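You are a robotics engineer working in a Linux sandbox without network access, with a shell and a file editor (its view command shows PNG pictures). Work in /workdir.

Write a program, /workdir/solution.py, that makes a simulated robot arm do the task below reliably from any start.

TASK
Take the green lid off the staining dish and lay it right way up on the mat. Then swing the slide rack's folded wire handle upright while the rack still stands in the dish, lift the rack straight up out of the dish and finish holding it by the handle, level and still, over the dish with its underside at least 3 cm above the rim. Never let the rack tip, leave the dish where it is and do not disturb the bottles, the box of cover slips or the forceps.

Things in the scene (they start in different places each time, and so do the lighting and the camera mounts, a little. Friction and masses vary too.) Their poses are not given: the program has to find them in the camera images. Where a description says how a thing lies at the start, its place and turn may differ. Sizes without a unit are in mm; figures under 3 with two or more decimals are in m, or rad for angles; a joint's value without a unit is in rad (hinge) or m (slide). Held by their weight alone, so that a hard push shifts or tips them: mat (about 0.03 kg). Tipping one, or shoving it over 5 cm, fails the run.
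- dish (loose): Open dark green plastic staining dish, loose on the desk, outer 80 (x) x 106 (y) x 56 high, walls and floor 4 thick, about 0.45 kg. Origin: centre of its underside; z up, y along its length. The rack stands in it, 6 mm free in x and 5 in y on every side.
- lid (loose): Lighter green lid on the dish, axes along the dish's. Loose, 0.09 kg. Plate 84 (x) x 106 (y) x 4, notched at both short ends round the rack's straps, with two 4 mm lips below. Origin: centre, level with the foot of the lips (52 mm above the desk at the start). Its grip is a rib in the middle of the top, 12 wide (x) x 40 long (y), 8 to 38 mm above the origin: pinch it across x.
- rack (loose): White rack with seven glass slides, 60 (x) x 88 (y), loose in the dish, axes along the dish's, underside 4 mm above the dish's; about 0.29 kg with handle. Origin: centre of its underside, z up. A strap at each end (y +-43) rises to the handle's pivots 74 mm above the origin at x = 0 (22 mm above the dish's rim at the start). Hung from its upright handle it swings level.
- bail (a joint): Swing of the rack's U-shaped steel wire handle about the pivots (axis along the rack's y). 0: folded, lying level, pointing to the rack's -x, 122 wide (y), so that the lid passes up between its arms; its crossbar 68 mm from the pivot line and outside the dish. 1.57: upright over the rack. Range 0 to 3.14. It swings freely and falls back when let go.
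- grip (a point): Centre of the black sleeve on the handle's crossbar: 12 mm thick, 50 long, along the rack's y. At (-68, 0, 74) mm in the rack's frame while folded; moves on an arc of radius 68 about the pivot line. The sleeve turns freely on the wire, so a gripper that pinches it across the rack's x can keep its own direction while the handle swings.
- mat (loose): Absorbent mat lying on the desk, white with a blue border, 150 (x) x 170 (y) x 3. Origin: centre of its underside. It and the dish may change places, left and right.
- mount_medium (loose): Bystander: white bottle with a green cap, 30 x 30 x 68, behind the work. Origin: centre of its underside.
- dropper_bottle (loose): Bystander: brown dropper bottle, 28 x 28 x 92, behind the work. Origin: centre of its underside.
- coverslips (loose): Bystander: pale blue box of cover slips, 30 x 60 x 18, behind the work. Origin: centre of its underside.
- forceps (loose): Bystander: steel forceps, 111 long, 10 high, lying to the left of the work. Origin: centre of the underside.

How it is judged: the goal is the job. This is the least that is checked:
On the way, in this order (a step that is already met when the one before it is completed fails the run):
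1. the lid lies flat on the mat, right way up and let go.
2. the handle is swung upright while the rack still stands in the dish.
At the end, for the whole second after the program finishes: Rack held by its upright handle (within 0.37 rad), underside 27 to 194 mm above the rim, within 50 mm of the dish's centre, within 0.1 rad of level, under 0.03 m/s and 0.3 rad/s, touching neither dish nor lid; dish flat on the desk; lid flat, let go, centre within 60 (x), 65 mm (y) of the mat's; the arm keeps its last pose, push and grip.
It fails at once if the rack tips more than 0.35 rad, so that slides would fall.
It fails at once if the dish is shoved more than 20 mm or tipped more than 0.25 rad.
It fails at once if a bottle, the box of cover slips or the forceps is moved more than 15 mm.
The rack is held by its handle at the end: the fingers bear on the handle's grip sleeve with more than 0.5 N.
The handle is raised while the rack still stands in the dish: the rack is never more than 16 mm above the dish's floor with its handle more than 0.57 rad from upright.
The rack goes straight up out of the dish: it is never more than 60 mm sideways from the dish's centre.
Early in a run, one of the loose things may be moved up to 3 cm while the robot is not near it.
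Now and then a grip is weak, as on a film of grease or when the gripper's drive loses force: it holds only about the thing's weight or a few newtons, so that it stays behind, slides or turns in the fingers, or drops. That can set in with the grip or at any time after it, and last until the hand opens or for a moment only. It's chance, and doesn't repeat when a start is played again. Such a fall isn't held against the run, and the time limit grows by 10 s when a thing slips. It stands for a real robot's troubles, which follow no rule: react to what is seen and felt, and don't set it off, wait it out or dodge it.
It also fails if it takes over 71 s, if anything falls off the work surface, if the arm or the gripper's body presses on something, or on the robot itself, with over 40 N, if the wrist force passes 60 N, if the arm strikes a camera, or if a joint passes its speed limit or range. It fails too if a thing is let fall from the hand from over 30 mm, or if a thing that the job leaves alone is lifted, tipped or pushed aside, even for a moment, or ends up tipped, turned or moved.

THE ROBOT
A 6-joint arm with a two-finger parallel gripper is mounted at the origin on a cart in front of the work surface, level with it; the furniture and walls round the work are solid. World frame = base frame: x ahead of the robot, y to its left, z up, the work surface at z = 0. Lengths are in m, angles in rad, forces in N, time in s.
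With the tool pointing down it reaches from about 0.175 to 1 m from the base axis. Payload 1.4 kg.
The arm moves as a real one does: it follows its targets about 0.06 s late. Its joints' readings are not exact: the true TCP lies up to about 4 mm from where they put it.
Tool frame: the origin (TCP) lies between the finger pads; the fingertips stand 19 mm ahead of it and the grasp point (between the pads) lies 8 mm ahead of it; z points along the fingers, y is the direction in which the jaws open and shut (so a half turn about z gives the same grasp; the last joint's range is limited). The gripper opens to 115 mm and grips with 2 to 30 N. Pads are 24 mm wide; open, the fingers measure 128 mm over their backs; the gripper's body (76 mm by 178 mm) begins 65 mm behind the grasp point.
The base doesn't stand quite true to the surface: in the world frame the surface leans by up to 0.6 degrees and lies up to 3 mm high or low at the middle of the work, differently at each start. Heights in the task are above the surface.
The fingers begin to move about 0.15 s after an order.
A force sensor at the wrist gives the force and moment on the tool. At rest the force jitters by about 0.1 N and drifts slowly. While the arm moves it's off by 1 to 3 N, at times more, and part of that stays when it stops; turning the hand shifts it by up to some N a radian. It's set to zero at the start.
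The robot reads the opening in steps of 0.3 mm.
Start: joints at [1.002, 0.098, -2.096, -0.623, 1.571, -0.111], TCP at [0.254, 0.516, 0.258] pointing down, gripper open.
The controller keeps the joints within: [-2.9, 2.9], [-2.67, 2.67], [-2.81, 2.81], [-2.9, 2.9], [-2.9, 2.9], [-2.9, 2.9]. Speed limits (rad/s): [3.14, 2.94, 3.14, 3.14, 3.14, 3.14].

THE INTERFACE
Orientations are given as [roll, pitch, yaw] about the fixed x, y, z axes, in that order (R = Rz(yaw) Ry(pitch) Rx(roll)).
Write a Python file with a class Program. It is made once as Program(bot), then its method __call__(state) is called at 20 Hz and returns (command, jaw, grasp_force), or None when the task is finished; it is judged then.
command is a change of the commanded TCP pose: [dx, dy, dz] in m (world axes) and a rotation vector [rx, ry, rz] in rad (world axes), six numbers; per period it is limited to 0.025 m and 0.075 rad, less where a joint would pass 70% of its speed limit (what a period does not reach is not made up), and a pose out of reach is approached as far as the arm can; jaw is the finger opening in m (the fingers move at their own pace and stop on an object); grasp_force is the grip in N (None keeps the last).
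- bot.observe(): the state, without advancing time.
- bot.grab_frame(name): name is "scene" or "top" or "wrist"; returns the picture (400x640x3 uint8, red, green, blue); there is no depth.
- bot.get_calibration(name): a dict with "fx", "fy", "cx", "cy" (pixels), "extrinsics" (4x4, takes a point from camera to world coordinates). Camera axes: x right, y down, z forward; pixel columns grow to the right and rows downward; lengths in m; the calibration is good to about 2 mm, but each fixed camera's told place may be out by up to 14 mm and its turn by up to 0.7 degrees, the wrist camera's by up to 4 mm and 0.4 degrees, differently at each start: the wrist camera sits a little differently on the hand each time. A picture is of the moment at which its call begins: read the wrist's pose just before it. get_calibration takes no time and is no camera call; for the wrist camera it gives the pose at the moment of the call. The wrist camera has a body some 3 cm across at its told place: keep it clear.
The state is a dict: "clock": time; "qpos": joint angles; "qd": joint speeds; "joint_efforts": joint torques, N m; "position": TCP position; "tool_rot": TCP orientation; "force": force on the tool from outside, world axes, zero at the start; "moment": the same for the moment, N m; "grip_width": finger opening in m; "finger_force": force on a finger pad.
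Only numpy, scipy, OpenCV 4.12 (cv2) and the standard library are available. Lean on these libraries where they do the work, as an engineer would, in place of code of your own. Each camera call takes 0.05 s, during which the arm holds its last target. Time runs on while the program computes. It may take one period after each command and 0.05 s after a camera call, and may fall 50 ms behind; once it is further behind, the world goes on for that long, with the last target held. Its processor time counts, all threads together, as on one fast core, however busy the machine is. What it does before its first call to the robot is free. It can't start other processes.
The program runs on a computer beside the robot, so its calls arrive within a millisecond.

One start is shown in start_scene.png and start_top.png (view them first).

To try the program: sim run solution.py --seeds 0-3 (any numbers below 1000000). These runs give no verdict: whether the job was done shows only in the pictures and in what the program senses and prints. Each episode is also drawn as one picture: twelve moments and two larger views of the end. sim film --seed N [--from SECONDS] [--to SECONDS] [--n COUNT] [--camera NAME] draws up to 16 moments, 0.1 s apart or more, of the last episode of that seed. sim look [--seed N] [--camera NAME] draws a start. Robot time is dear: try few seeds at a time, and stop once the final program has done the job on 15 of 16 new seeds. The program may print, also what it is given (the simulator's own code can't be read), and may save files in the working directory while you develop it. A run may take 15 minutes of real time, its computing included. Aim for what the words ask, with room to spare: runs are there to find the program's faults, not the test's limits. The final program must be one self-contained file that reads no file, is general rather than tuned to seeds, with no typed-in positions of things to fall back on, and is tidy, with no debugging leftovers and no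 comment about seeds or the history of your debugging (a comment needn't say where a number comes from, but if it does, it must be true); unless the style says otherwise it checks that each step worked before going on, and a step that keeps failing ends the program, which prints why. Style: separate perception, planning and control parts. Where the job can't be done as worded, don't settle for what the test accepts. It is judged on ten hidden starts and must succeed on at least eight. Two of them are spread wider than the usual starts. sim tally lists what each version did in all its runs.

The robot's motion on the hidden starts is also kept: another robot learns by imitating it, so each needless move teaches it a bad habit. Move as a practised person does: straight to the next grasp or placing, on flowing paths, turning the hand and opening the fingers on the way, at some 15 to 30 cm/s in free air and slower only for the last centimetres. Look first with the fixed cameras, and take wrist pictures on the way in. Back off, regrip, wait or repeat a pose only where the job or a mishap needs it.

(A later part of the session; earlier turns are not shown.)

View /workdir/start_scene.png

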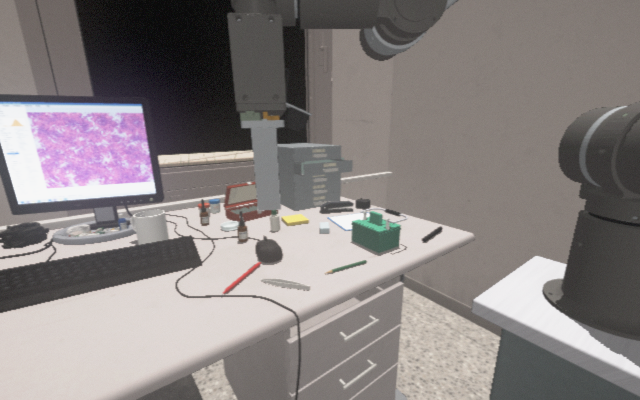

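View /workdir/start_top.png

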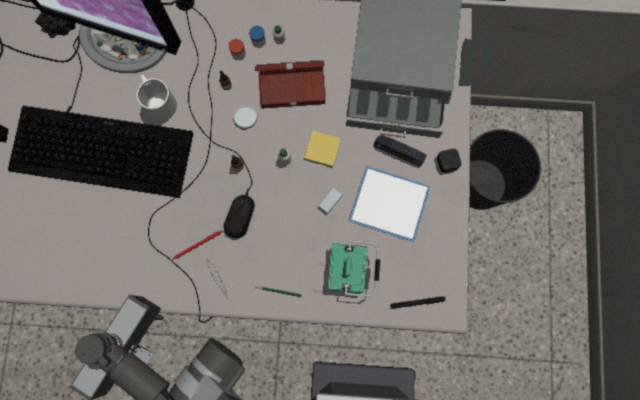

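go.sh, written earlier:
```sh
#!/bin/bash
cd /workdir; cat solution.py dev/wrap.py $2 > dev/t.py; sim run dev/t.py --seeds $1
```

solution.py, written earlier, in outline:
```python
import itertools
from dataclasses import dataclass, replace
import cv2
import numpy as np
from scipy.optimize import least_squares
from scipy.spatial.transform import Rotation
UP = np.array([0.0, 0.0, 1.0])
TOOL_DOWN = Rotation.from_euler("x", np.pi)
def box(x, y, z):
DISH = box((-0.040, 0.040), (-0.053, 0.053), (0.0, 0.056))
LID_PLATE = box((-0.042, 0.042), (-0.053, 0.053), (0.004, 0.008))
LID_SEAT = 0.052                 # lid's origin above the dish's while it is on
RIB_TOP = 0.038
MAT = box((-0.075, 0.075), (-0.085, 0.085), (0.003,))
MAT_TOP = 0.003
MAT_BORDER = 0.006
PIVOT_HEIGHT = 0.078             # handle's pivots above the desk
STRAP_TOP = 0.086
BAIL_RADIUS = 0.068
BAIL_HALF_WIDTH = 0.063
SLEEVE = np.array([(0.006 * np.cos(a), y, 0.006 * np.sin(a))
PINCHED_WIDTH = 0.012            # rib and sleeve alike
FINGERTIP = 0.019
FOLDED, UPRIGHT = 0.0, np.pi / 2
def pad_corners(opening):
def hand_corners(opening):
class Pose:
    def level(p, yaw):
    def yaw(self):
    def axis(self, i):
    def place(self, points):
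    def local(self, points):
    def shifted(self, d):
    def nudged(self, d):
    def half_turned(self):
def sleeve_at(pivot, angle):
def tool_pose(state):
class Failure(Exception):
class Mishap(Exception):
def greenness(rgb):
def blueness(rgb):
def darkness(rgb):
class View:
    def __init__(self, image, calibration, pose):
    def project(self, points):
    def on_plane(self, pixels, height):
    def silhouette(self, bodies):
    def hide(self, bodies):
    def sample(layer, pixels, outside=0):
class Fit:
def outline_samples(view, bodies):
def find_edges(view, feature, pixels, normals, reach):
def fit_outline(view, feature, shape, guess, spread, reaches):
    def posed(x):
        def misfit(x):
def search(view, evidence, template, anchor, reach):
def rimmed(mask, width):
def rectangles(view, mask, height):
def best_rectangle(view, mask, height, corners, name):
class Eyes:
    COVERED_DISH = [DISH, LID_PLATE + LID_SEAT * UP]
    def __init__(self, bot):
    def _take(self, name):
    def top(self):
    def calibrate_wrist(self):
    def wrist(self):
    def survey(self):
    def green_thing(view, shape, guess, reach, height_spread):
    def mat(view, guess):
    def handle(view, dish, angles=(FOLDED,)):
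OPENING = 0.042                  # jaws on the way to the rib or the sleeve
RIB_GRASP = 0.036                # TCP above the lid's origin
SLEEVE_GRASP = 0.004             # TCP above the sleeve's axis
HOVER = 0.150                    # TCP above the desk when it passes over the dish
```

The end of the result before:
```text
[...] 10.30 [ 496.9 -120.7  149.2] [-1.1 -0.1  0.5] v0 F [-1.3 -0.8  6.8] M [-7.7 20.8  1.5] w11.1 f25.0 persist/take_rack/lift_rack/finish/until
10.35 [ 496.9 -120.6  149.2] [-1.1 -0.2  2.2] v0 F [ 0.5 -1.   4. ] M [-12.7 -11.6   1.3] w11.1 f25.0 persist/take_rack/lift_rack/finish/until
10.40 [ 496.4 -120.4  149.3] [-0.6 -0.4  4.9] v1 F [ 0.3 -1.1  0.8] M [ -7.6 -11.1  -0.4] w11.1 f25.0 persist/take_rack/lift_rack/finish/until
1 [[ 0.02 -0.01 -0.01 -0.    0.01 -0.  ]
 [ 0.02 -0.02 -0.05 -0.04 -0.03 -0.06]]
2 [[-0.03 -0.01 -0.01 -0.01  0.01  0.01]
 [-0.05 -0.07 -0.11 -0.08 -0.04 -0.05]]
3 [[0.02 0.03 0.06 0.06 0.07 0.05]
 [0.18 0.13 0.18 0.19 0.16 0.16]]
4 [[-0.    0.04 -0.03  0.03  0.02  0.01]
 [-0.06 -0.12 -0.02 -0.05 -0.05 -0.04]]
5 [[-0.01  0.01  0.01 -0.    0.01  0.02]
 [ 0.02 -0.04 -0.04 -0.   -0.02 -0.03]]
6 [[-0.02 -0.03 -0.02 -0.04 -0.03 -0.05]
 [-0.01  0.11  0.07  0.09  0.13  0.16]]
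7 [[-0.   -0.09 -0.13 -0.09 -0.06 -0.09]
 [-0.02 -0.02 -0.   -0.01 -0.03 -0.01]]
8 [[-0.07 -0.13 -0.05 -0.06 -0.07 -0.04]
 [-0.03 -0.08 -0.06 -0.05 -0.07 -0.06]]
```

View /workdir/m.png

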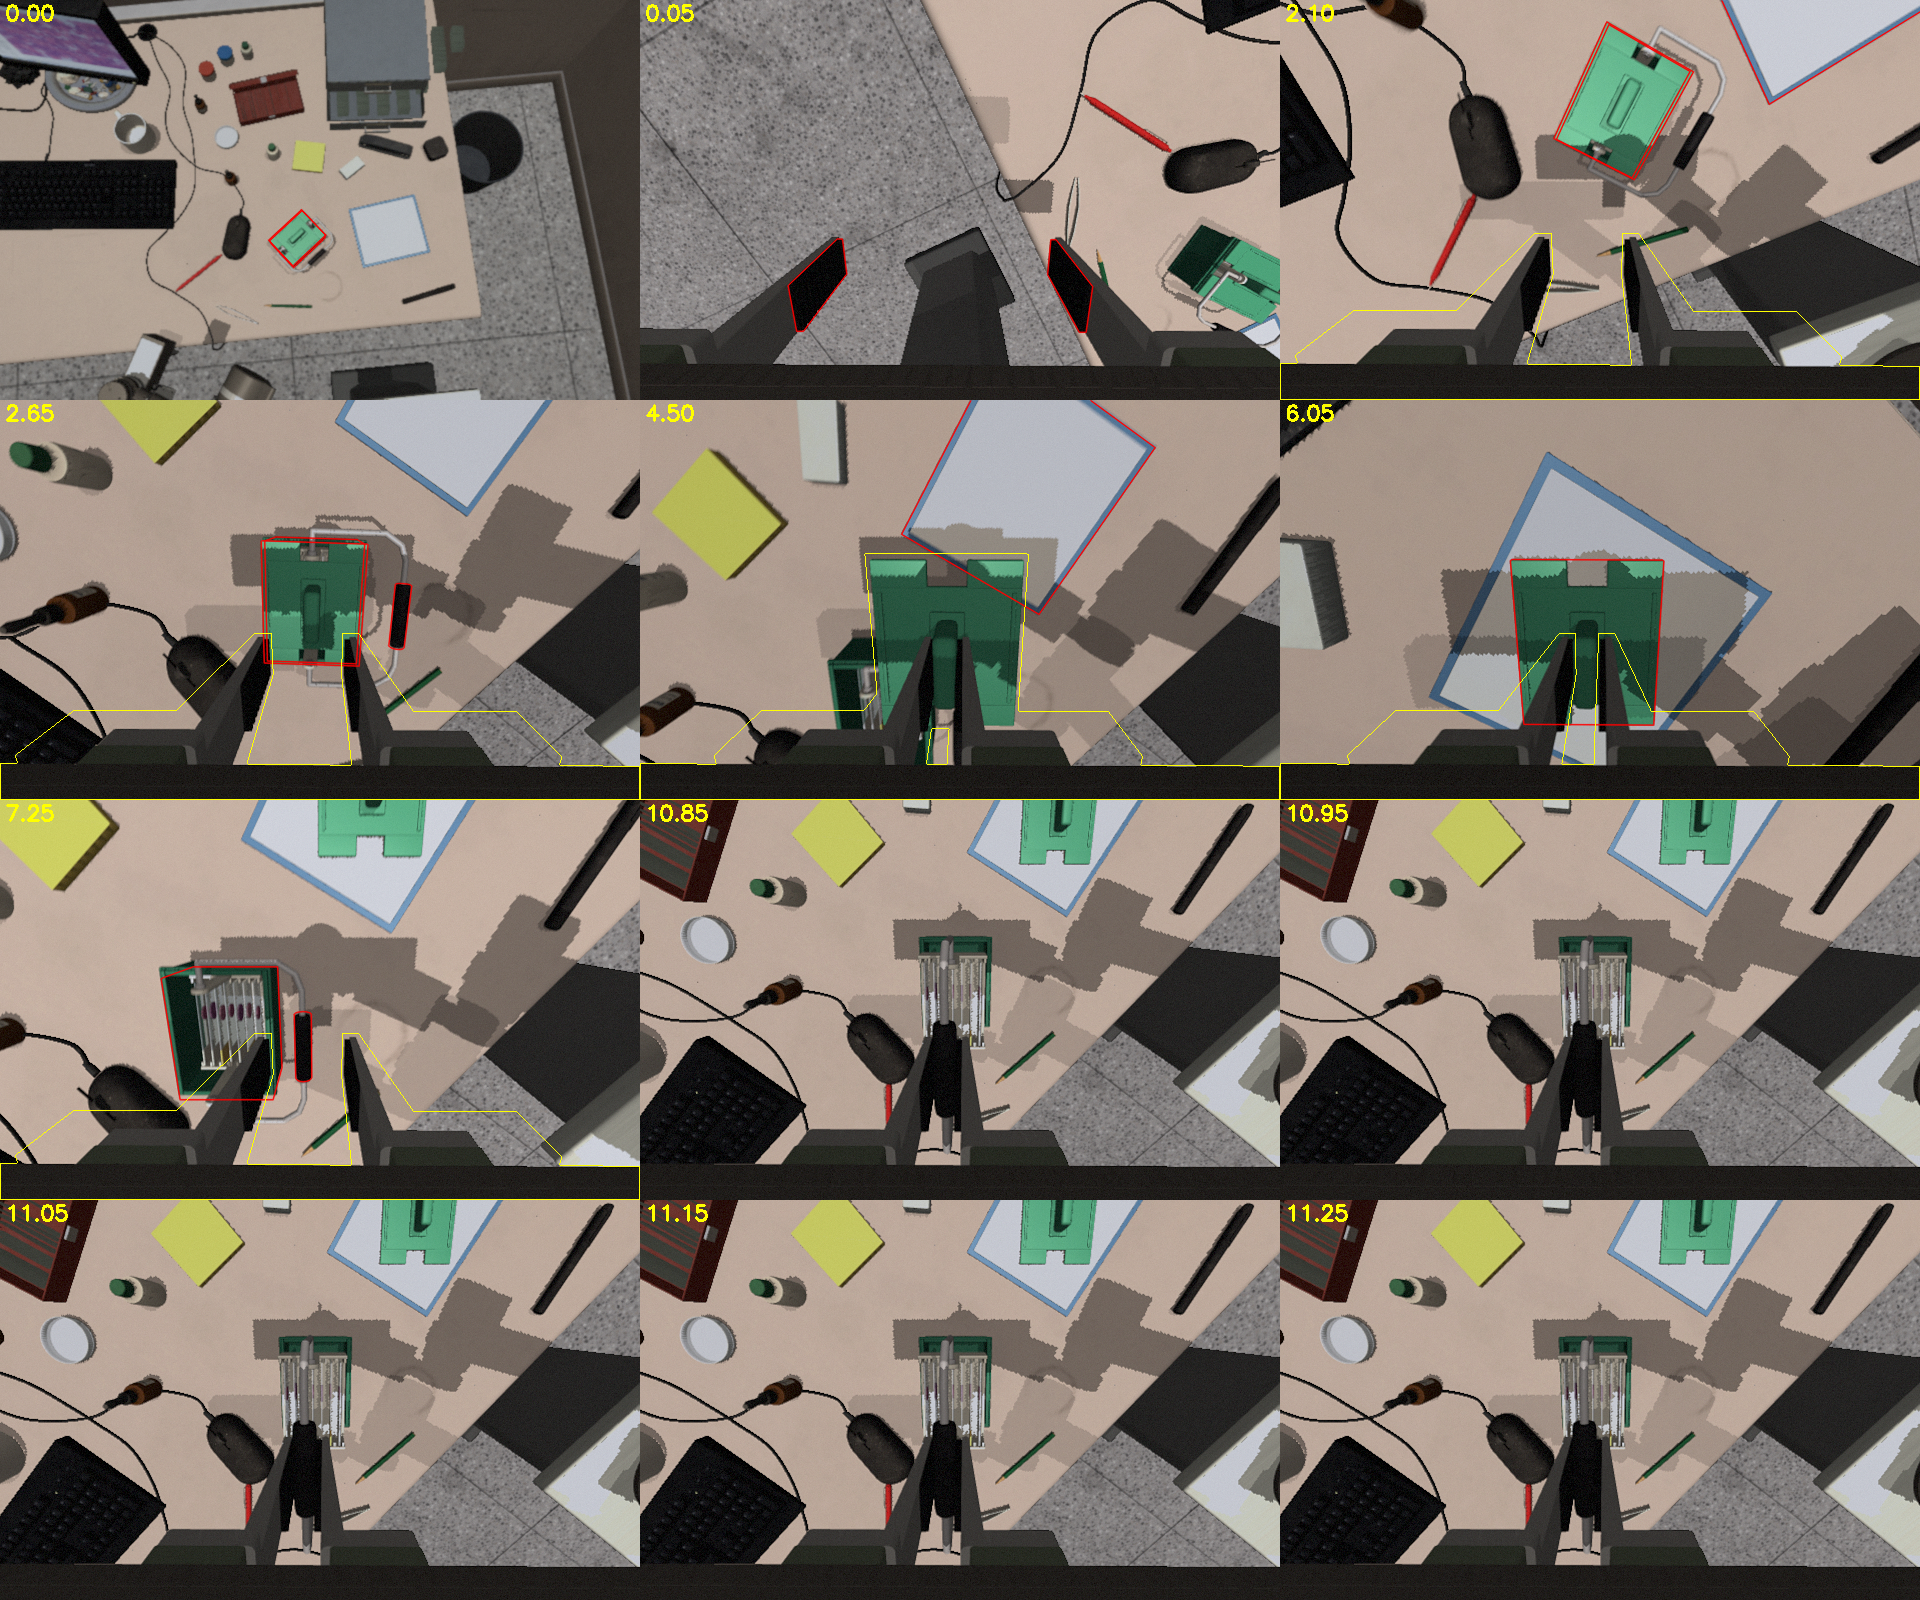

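```bash
cd /workdir; python3 - <<'E'
import pickle,numpy as np
for k in range(1,9):
    d=pickle.load(open(f'dev/log/{k}.pkl','rb')); tr=d['tr']
    a=[s for s in tr if 'lay_lid' in s[3]]; r=[s for s in a if 'release' in s[3]]
    print(k,round((a[0][0]['position'][2]-r[0][0]['position'][2])*1000,1),round((a[0][1][2]-r[0][0]['position'][2])*1000,1))
E
cat > dev/inj_lid.py <<'E'
_S={}
def _inject(s,st,r,names):
    if r is None: return r
    if 'lay_lid' in names and 'p0' not in _S:
        _S['p0']=st['position'].copy(); _S['d']=[0.001,0.003,0.012,0.03,0.05,0.075][int(s.lid.p[0]*1e6)%6]; print('drop at',_S['d'])
    if 'p0' in _S and 't' not in _S and st['position'][2]>_S['p0'][2]+.02 and np.linalg.norm((s.arm.target[:3]-_S['p0'])[:2])>_S['d']: _S['t']=st['clock']
    if 't' in _S and st['clock']<_S['t']+.22: return r[0],0.02,r[2]
    return r
E
dev/go.sh 9-14 dev/inj_lid.py; python3 - <<'E'
import pickle,numpy as np,cv2
rows=[]
for k in range(9,15):
    d=pickle.load(open(f'dev/log/{k}.pkl','rb')); P=d['pics']
    top=cv2.resize(P[-2][3][140:340,220:540],None,fx=2,fy=2); sc=cv2.resize(P[-1][3][160:260,280:440],None,fx=4,fy=4)
    rows.append(np.hstack([P[-3][3],top,sc]))
cv2.imwrite('m.png',np.vstack(rows)[...,::-1])
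E
```

View /workdir/m.png

```text
1 49.3 48.3
2 47.8 46.7
3 47.8 47.1
4 48.8 48.2
5 48.6 47.8
6 46.5 45.7
7 47.0 46.3
8 49.1 48.5
seed 9: ran (6.65 s)
  peaks (forces smoothed over 0.04 s; joint_speed as a share of its limit): {'wrist_N': 2.7, 'joint_speed': 0.24}
  printed:
    drop at 0.001
    4.2 s, laying the lid on the mat: it slipped out of the fingers.
    Stopped: todo.
    log 12
seed 10: ran (6.7 s)
  peaks (forces smoothed over 0.04 s; joint_speed as a share of its limit): {'wrist_N': 2.7, 'joint_speed': 0.28}
  printed:
    drop at 0.012
    4.2 s, laying the lid on the mat: it slipped out of the fingers.
    Stopped: todo.
    log 10
seed 11: ran (7.35 s)
  peaks (forces smoothed over 0.04 s; joint_speed as a share of its limit): {'wrist_N': 2.34, 'joint_speed': 0.23}
  printed:
    drop at 0.05
    4.8 s, laying the lid on the mat: it slipped out of the fingers.
    Stopped: todo.
    log 11
seed 12: ran (6.1 s)
  peaks (forces smoothed over 0.04 s; joint_speed as a share of its limit): {'wrist_N': 2.7, 'joint_speed': 0.48}
  printed:
    drop at 0.012
    3.6 s, laying the lid on the mat: it slipped out of the fingers.
    Stopped: todo.
    log 9
seed 13: ran (7.2 s)
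  peaks (forces smoothed over 0.04 s; joint_speed as a share of its limit): {'wrist_N': 2.55, 'joint_speed': 0.21}
  printed:
    drop at 0.012
    4.7 s, laying the lid on the mat: it slipped out of the fingers.
    Stopped: todo.
    log 14
seed 14: ran (6.65 s)
  peaks (forces smoothed over 0.04 s; joint_speed as a share of its limit): {'wrist_N': 2.74, 'joint_speed': 0.26}
  printed:
    drop at 0.003
    4.2 s, laying the lid on the mat: it slipped out of the fingers.
    Stopped: todo.
    log 13
seed 9 drawn, picture: /workdir/pics/film_19_9.png
seed 10 drawn, picture: /workdir/pics/film_19_10.png
seed 11 drawn, picture: /workdir/pics/film_19_11.png
seed 12 drawn, picture: /workdir/pics/film_19_12.png
seed 13 drawn, picture: /workdir/pics/film_19_13.png
seed 14 drawn, picture: /workdir/pics/film_19_14.png
6 run
```

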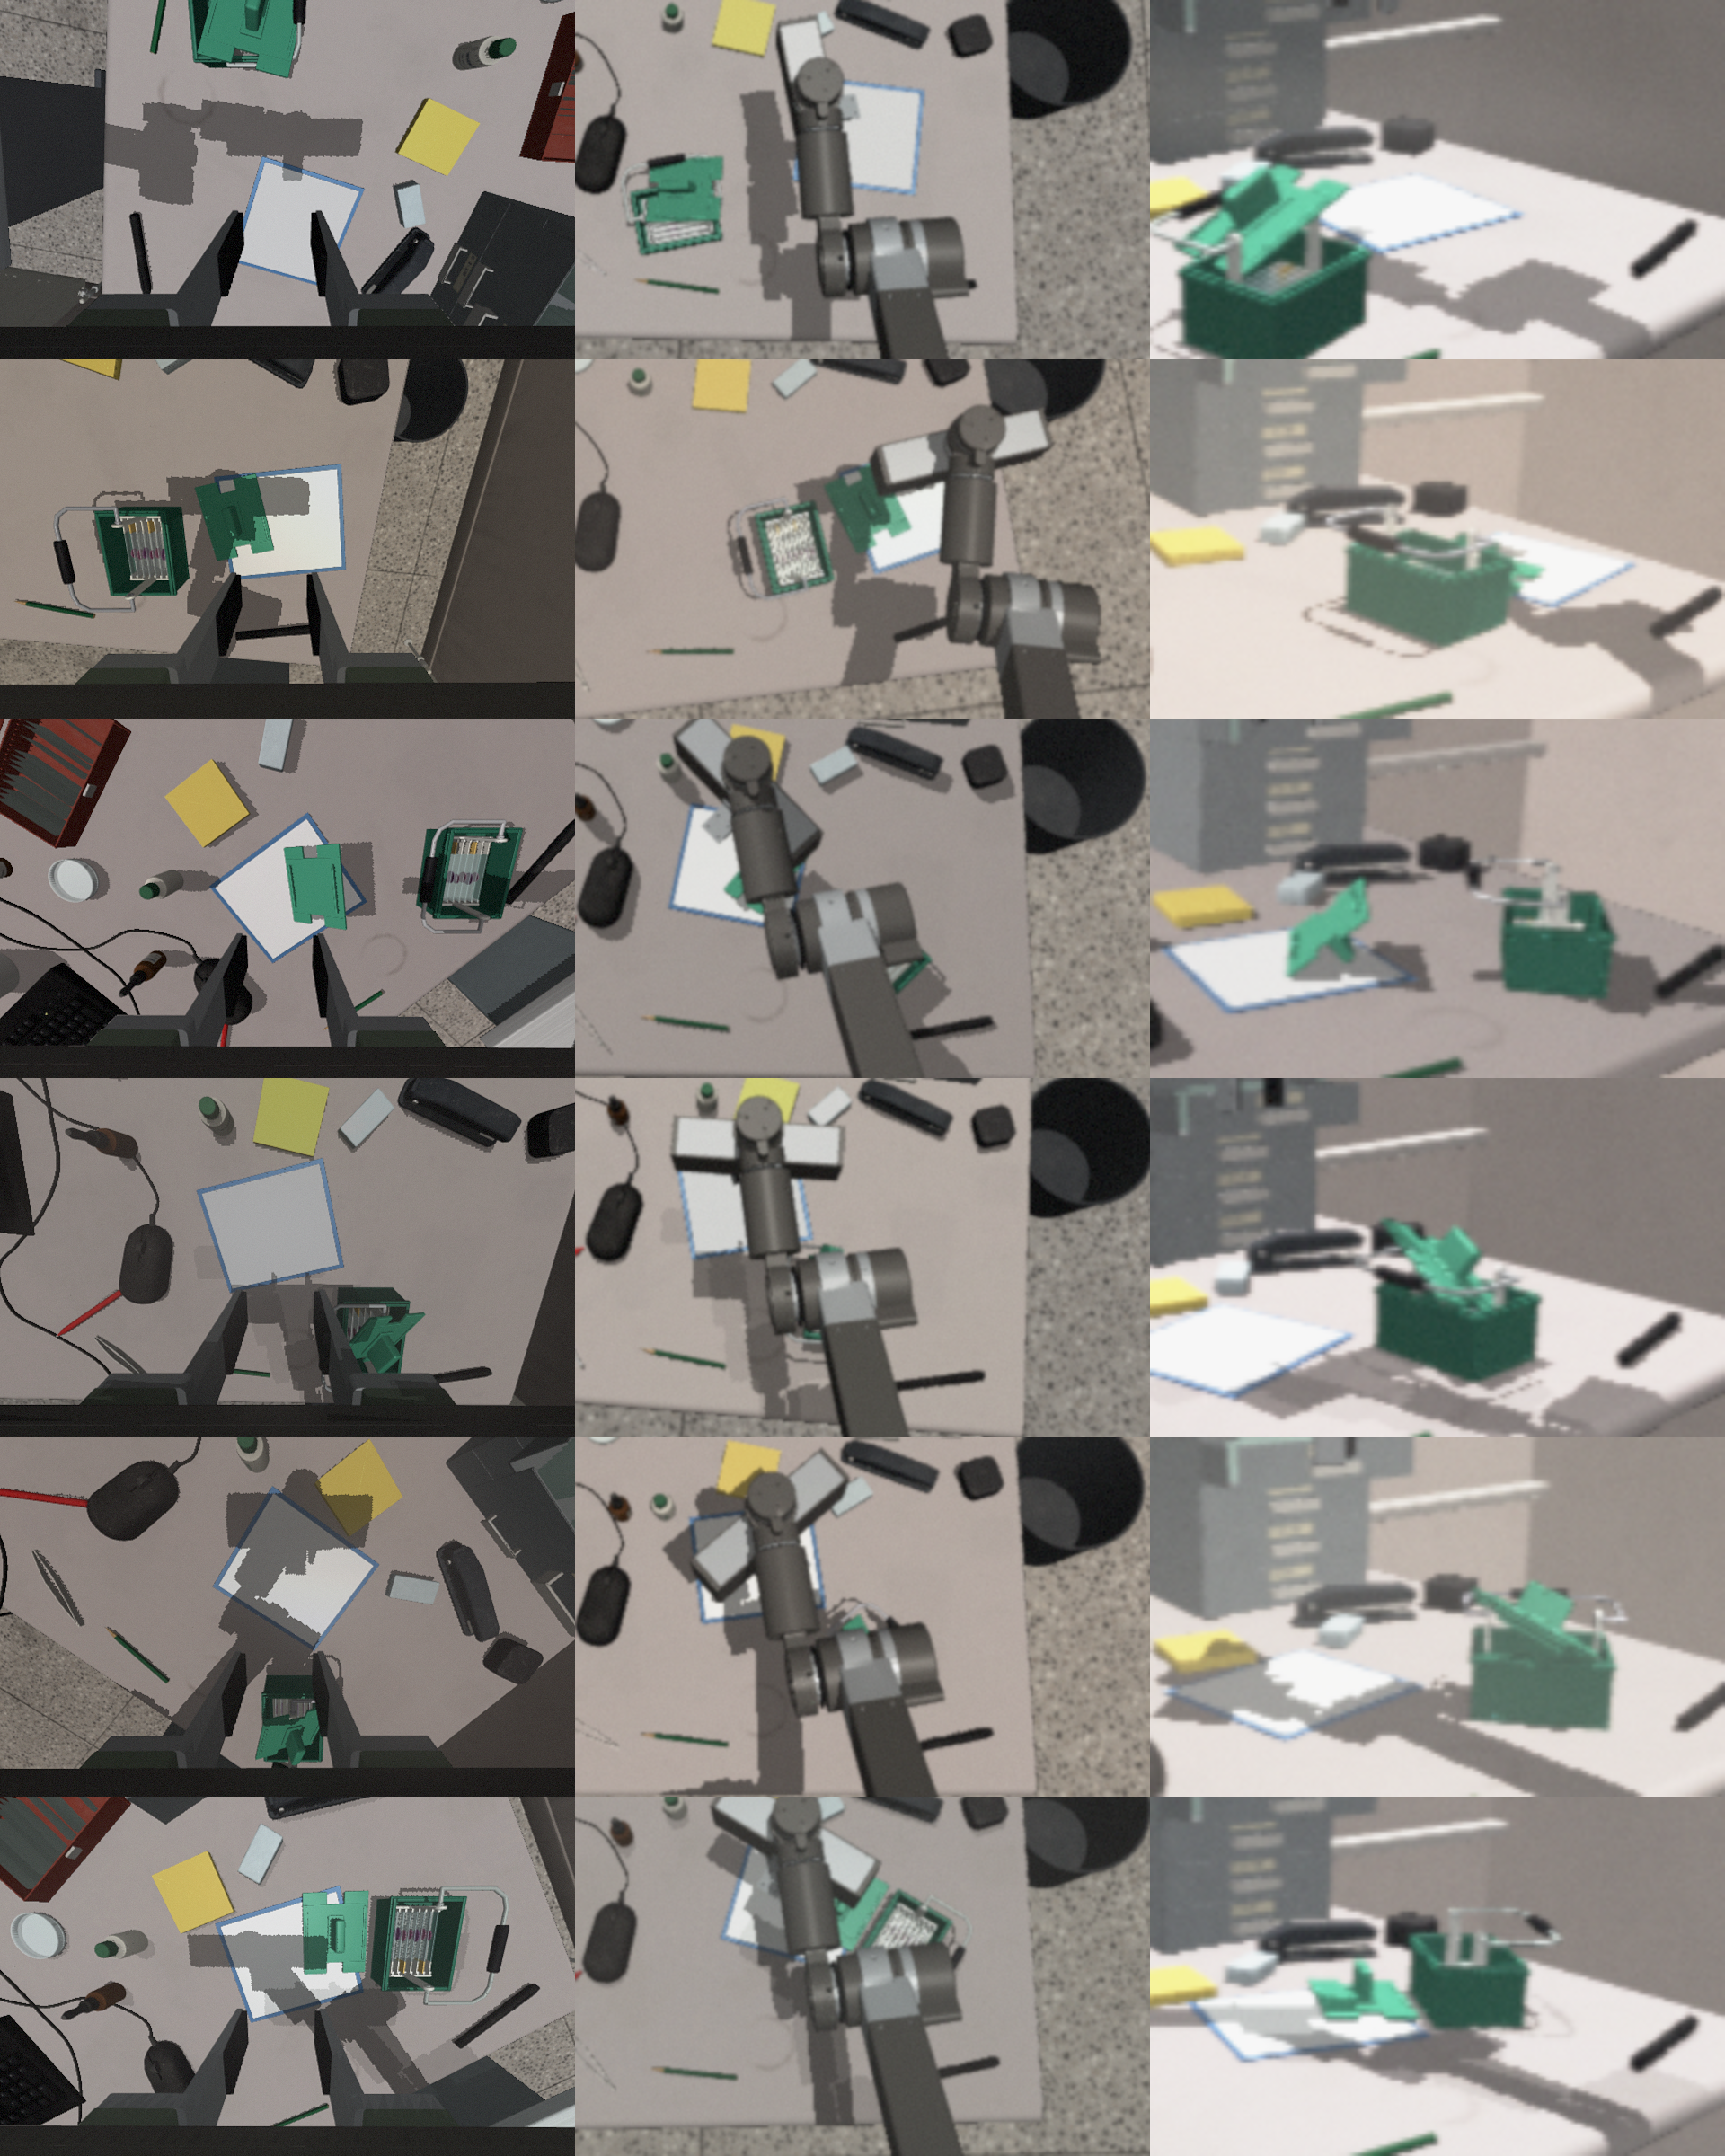

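```bash
cd /workdir; cat > dev/lid6.py <<'E'
import sys,pickle,time; sys.path.insert(0,'/workdir')
from solution import *
from scipy.optimize import differential_evolution
np.set_printoptions(precision=1,suppress=True,linewidth=170)
half=[(.042,-.053),(.042,.053),(.0115,.053),(.0115,.038),(-.0115,.038),(-.0115,.053)]
poly=np.array(half+[(-x,-y) for x,y in half])
pts=np.vstack([np.linspace(a,b,int(np.linalg.norm(b-a)/.008)+1,endpoint=False) for a,b in zip(poly,np.roll(poly,-1,0))])
LID_OUTLINE=np.c_[pts,np.full(len(pts),.007)]
RACK_TOP=box((-.022,.022),(-.034,.034),(.045,))
def mk(d,i):
    n,st,c,im=d['pics'][i]; tool=tool_pose(st); m=Pose(d['mount'][0],Rotation.from_matrix(d['mount'][1]))
    v=View(im,c,Pose(tool.place(m.p),tool.rot*m.rot)); v.hide([tool.place(p) for p in hand_corners(st['grip_width'])]); return v
def evidence(view,dish):
    green=greenness(view.rgb)>.5
    walls=cv2.dilate(view.silhouette([dish.place(DISH)]),np.ones((5,5)))>view.silhouette([dish.place(RACK_TOP)])
    g=view.rgb[...,1]; lit=np.percentile(g[green],90) if green.any() else 1
    e=np.where(green,np.where(walls,np.clip(1.5*(g/lit-.5),-.6,.6),1),-1)
    return np.where(view.hidden,0,e).astype(np.float32)
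def rot(x): return Rotation.from_rotvec(np.c_[x[3],x[4],0*x[3]])*Rotation.from_euler('z',np.reshape(x[5],(-1,1)))
def fallen(views,dish,near,seed=0):
    E=[evidence(v,dish) for v in views]; sums=[np.cumsum(e,1) for e in E]
    def cost(x):
        P=(LID_OUTLINE@rot(x).as_matrix().transpose(0,2,1)+x[:3].T[:,None])
        tot=0
        for v,S in zip(views,sums):
            uv=np.clip(v.project(P),0,(639,399)); nx=np.roll(uv,-1,1)
            tot=tot-(v.sample(S,(uv+nx)/2)*(uv-nx)[...,1]).sum(1)*(np.linalg.norm(near-v.pose.p)/v.focal[0])**2
        return tot/.008+20*np.maximum(dish.p[2]-P[...,2].min(1),0)
    b=[(near[0]-.07,near[0]+.07),(near[1]-.07,near[1]+.07),(-.005,.1),(-.8,.8),(-.8,.8),(-.3,np.pi+.3)]
    r=differential_evolution(cost,b,popsize=20,maxiter=90,tol=.003,mutation=(.4,.9),recombination=.9,strategy='randtobest1bin',vectorized=True,updating='deferred',polish=False,rng=seed)
    return Pose(r.x[:3],rot(r.x)[0]),r,E
if __name__=='__main__':
  out=[]
  for k in range(9,15):
    d=pickle.load(open(f'dev/log/{k}.pkl','rb')); N=len(d['pics'])
    f=[f for f in d['fits'] if f[0]==3 and f[1]=='greenness'][0]; dish=Pose.level(f[3],f[4])
    views=[mk(d,N-4),mk(d,N-3)]
    e=evidence(views[1],dish); yy,xx=np.nonzero(cv2.erode((e>.4).astype(np.uint8),np.ones((5,5)))); near=views[1].on_plane([np.median(xx),np.median(yy)],.05)[0]
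    for s in range(3):
        t=time.process_time(); p,r,E=fallen(views,dish,near,s); print(k,p.p*1000,np.degrees(r.x[3:]),round(r.fun,3),r.nit,round(time.process_time()-t,2))
    im=views[1].rgb.astype(np.uint8).copy(); cv2.polylines(im,[views[1].project(p.place(LID_OUTLINE)).round().astype(np.int32)],True,(255,0,0))
    for q in box((-.006,.006),(-.02,.02),(.038,)): cv2.circle(im,tuple(views[1].project(p.place(q)).round().astype(int).tolist()),1,(255,255,0))
    out.append(np.vstack([im,cv2.cvtColor((E[1]*127+128).astype(np.uint8),cv2.COLOR_GRAY2RGB)]))
  cv2.imwrite('m.png',np.vstack([np.hstack(out[:3]),np.hstack(out[3:])])[...,::-1])
E
OMP_NUM_THREADS=1 python3 dev/lid6.py
```

View /workdir/m.png

```text
9 [503.3 262.5  99.9] [  5.2 -12.5   4.5] -1.743 51 0.08
9 [504.9 262.2  99.7] [  2.1 -15.    3.7] -1.748 49 0.07
9 [504.5 262.3  99.1] [  2.6 -14.  183.9] -1.745 48 0.07
10 [551.1   5.3   8.4] [ -3.5  -7.2 106.5] -1.704 47 0.07
10 [551.1   5.2   7.9] [ -3.6  -7.3 106.5] -1.706 38 0.06
10 [551.6   4.8  10.2] [ -4.   -7.5 106.5] -1.705 40 0.06
11 [580.6 161.3  28.1] [-30.3  24.5  52. ] -1.536 37 0.06
11 [580.3 161.5  27.7] [-30.4  23.8  52.3] -1.529 38 0.06
11 [579.5 165.9  25.8] [ 31.3 -11.3  48.5] -1.374 32 0.05
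12 [436.2  67.2  47.7] [-12.   26.2  31.6] -0.722 90 0.13
12 [460.1  84.2  83.8] [ -8.2  31.2 103.1] -0.84 90 0.13
12 [458.8  83.6  83.8] [ -5.7  41.2 102. ] -0.926 90 0.13
13 [458.5  33.8  81.4] [ 9.6 43.9 31.3] -0.926 90 0.13
13 [453.9  19.9  70.8] [-16.6  15.3 141.1] -0.917 90 0.13
13 [455.   45.6  63.9] [ 25.   10.  118.7] -0.973 66 0.1
14 [610.1  63.5  -2.5] [ 0.3 -4.7 59.6] -1.695 39 0.06
14 [610.   63.2  -2.6] [ 0.4 -4.5 59.6] -1.697 44 0.07
14 [610.2  63.5  -2.1] [ 0.7 -4.9 59.6] -1.696 45 0.07
```

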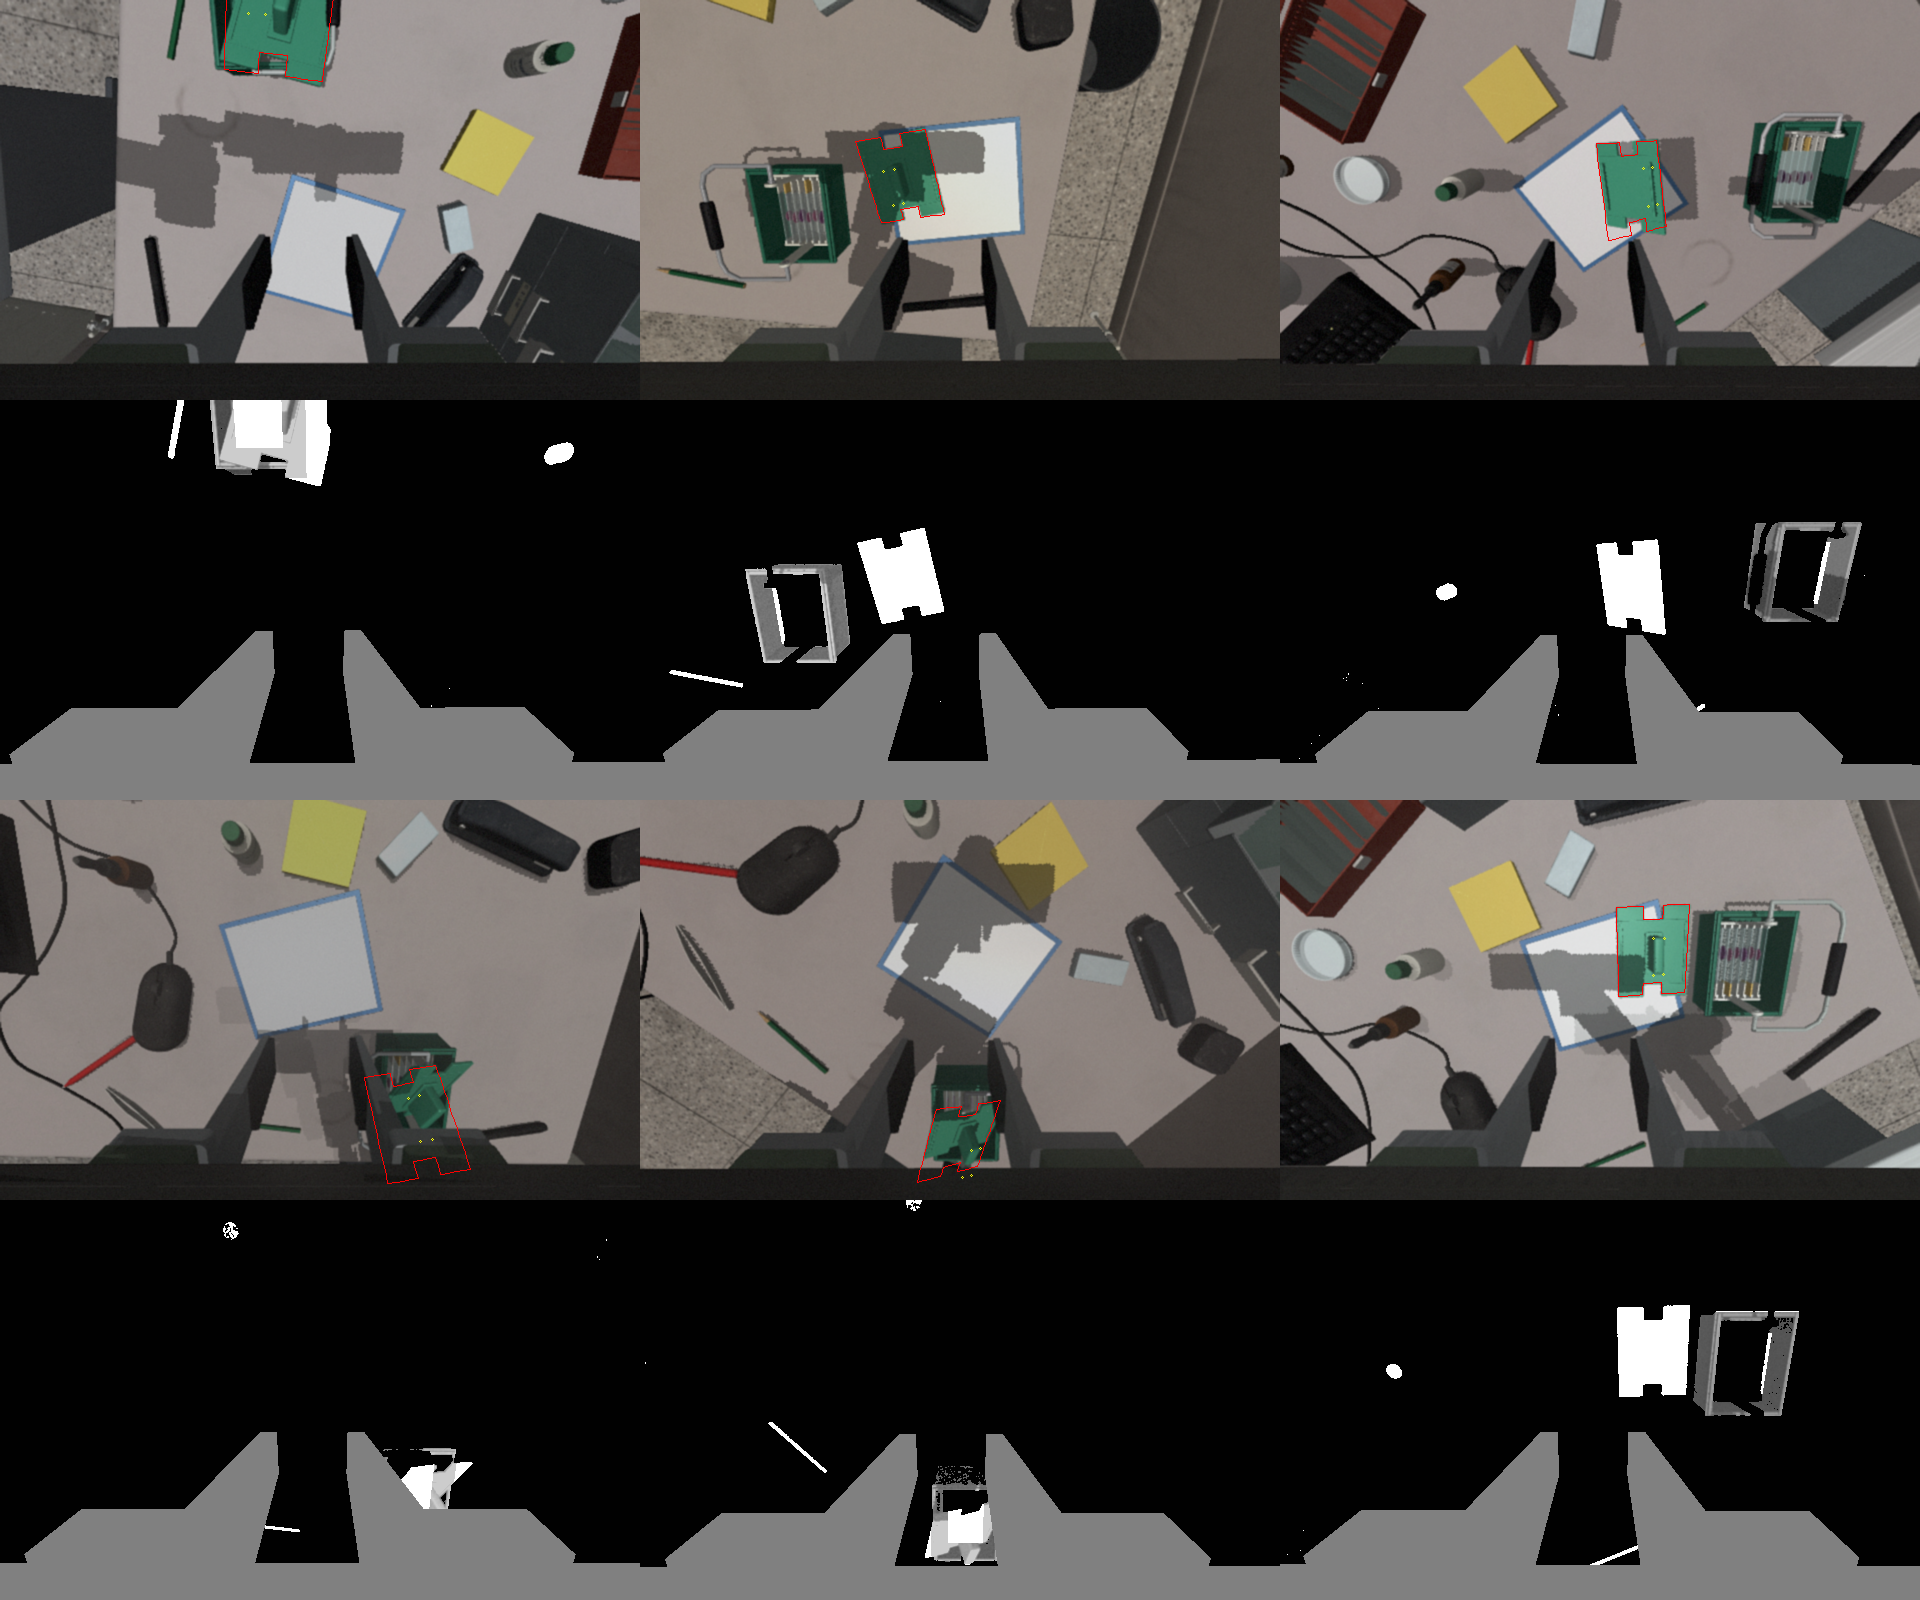

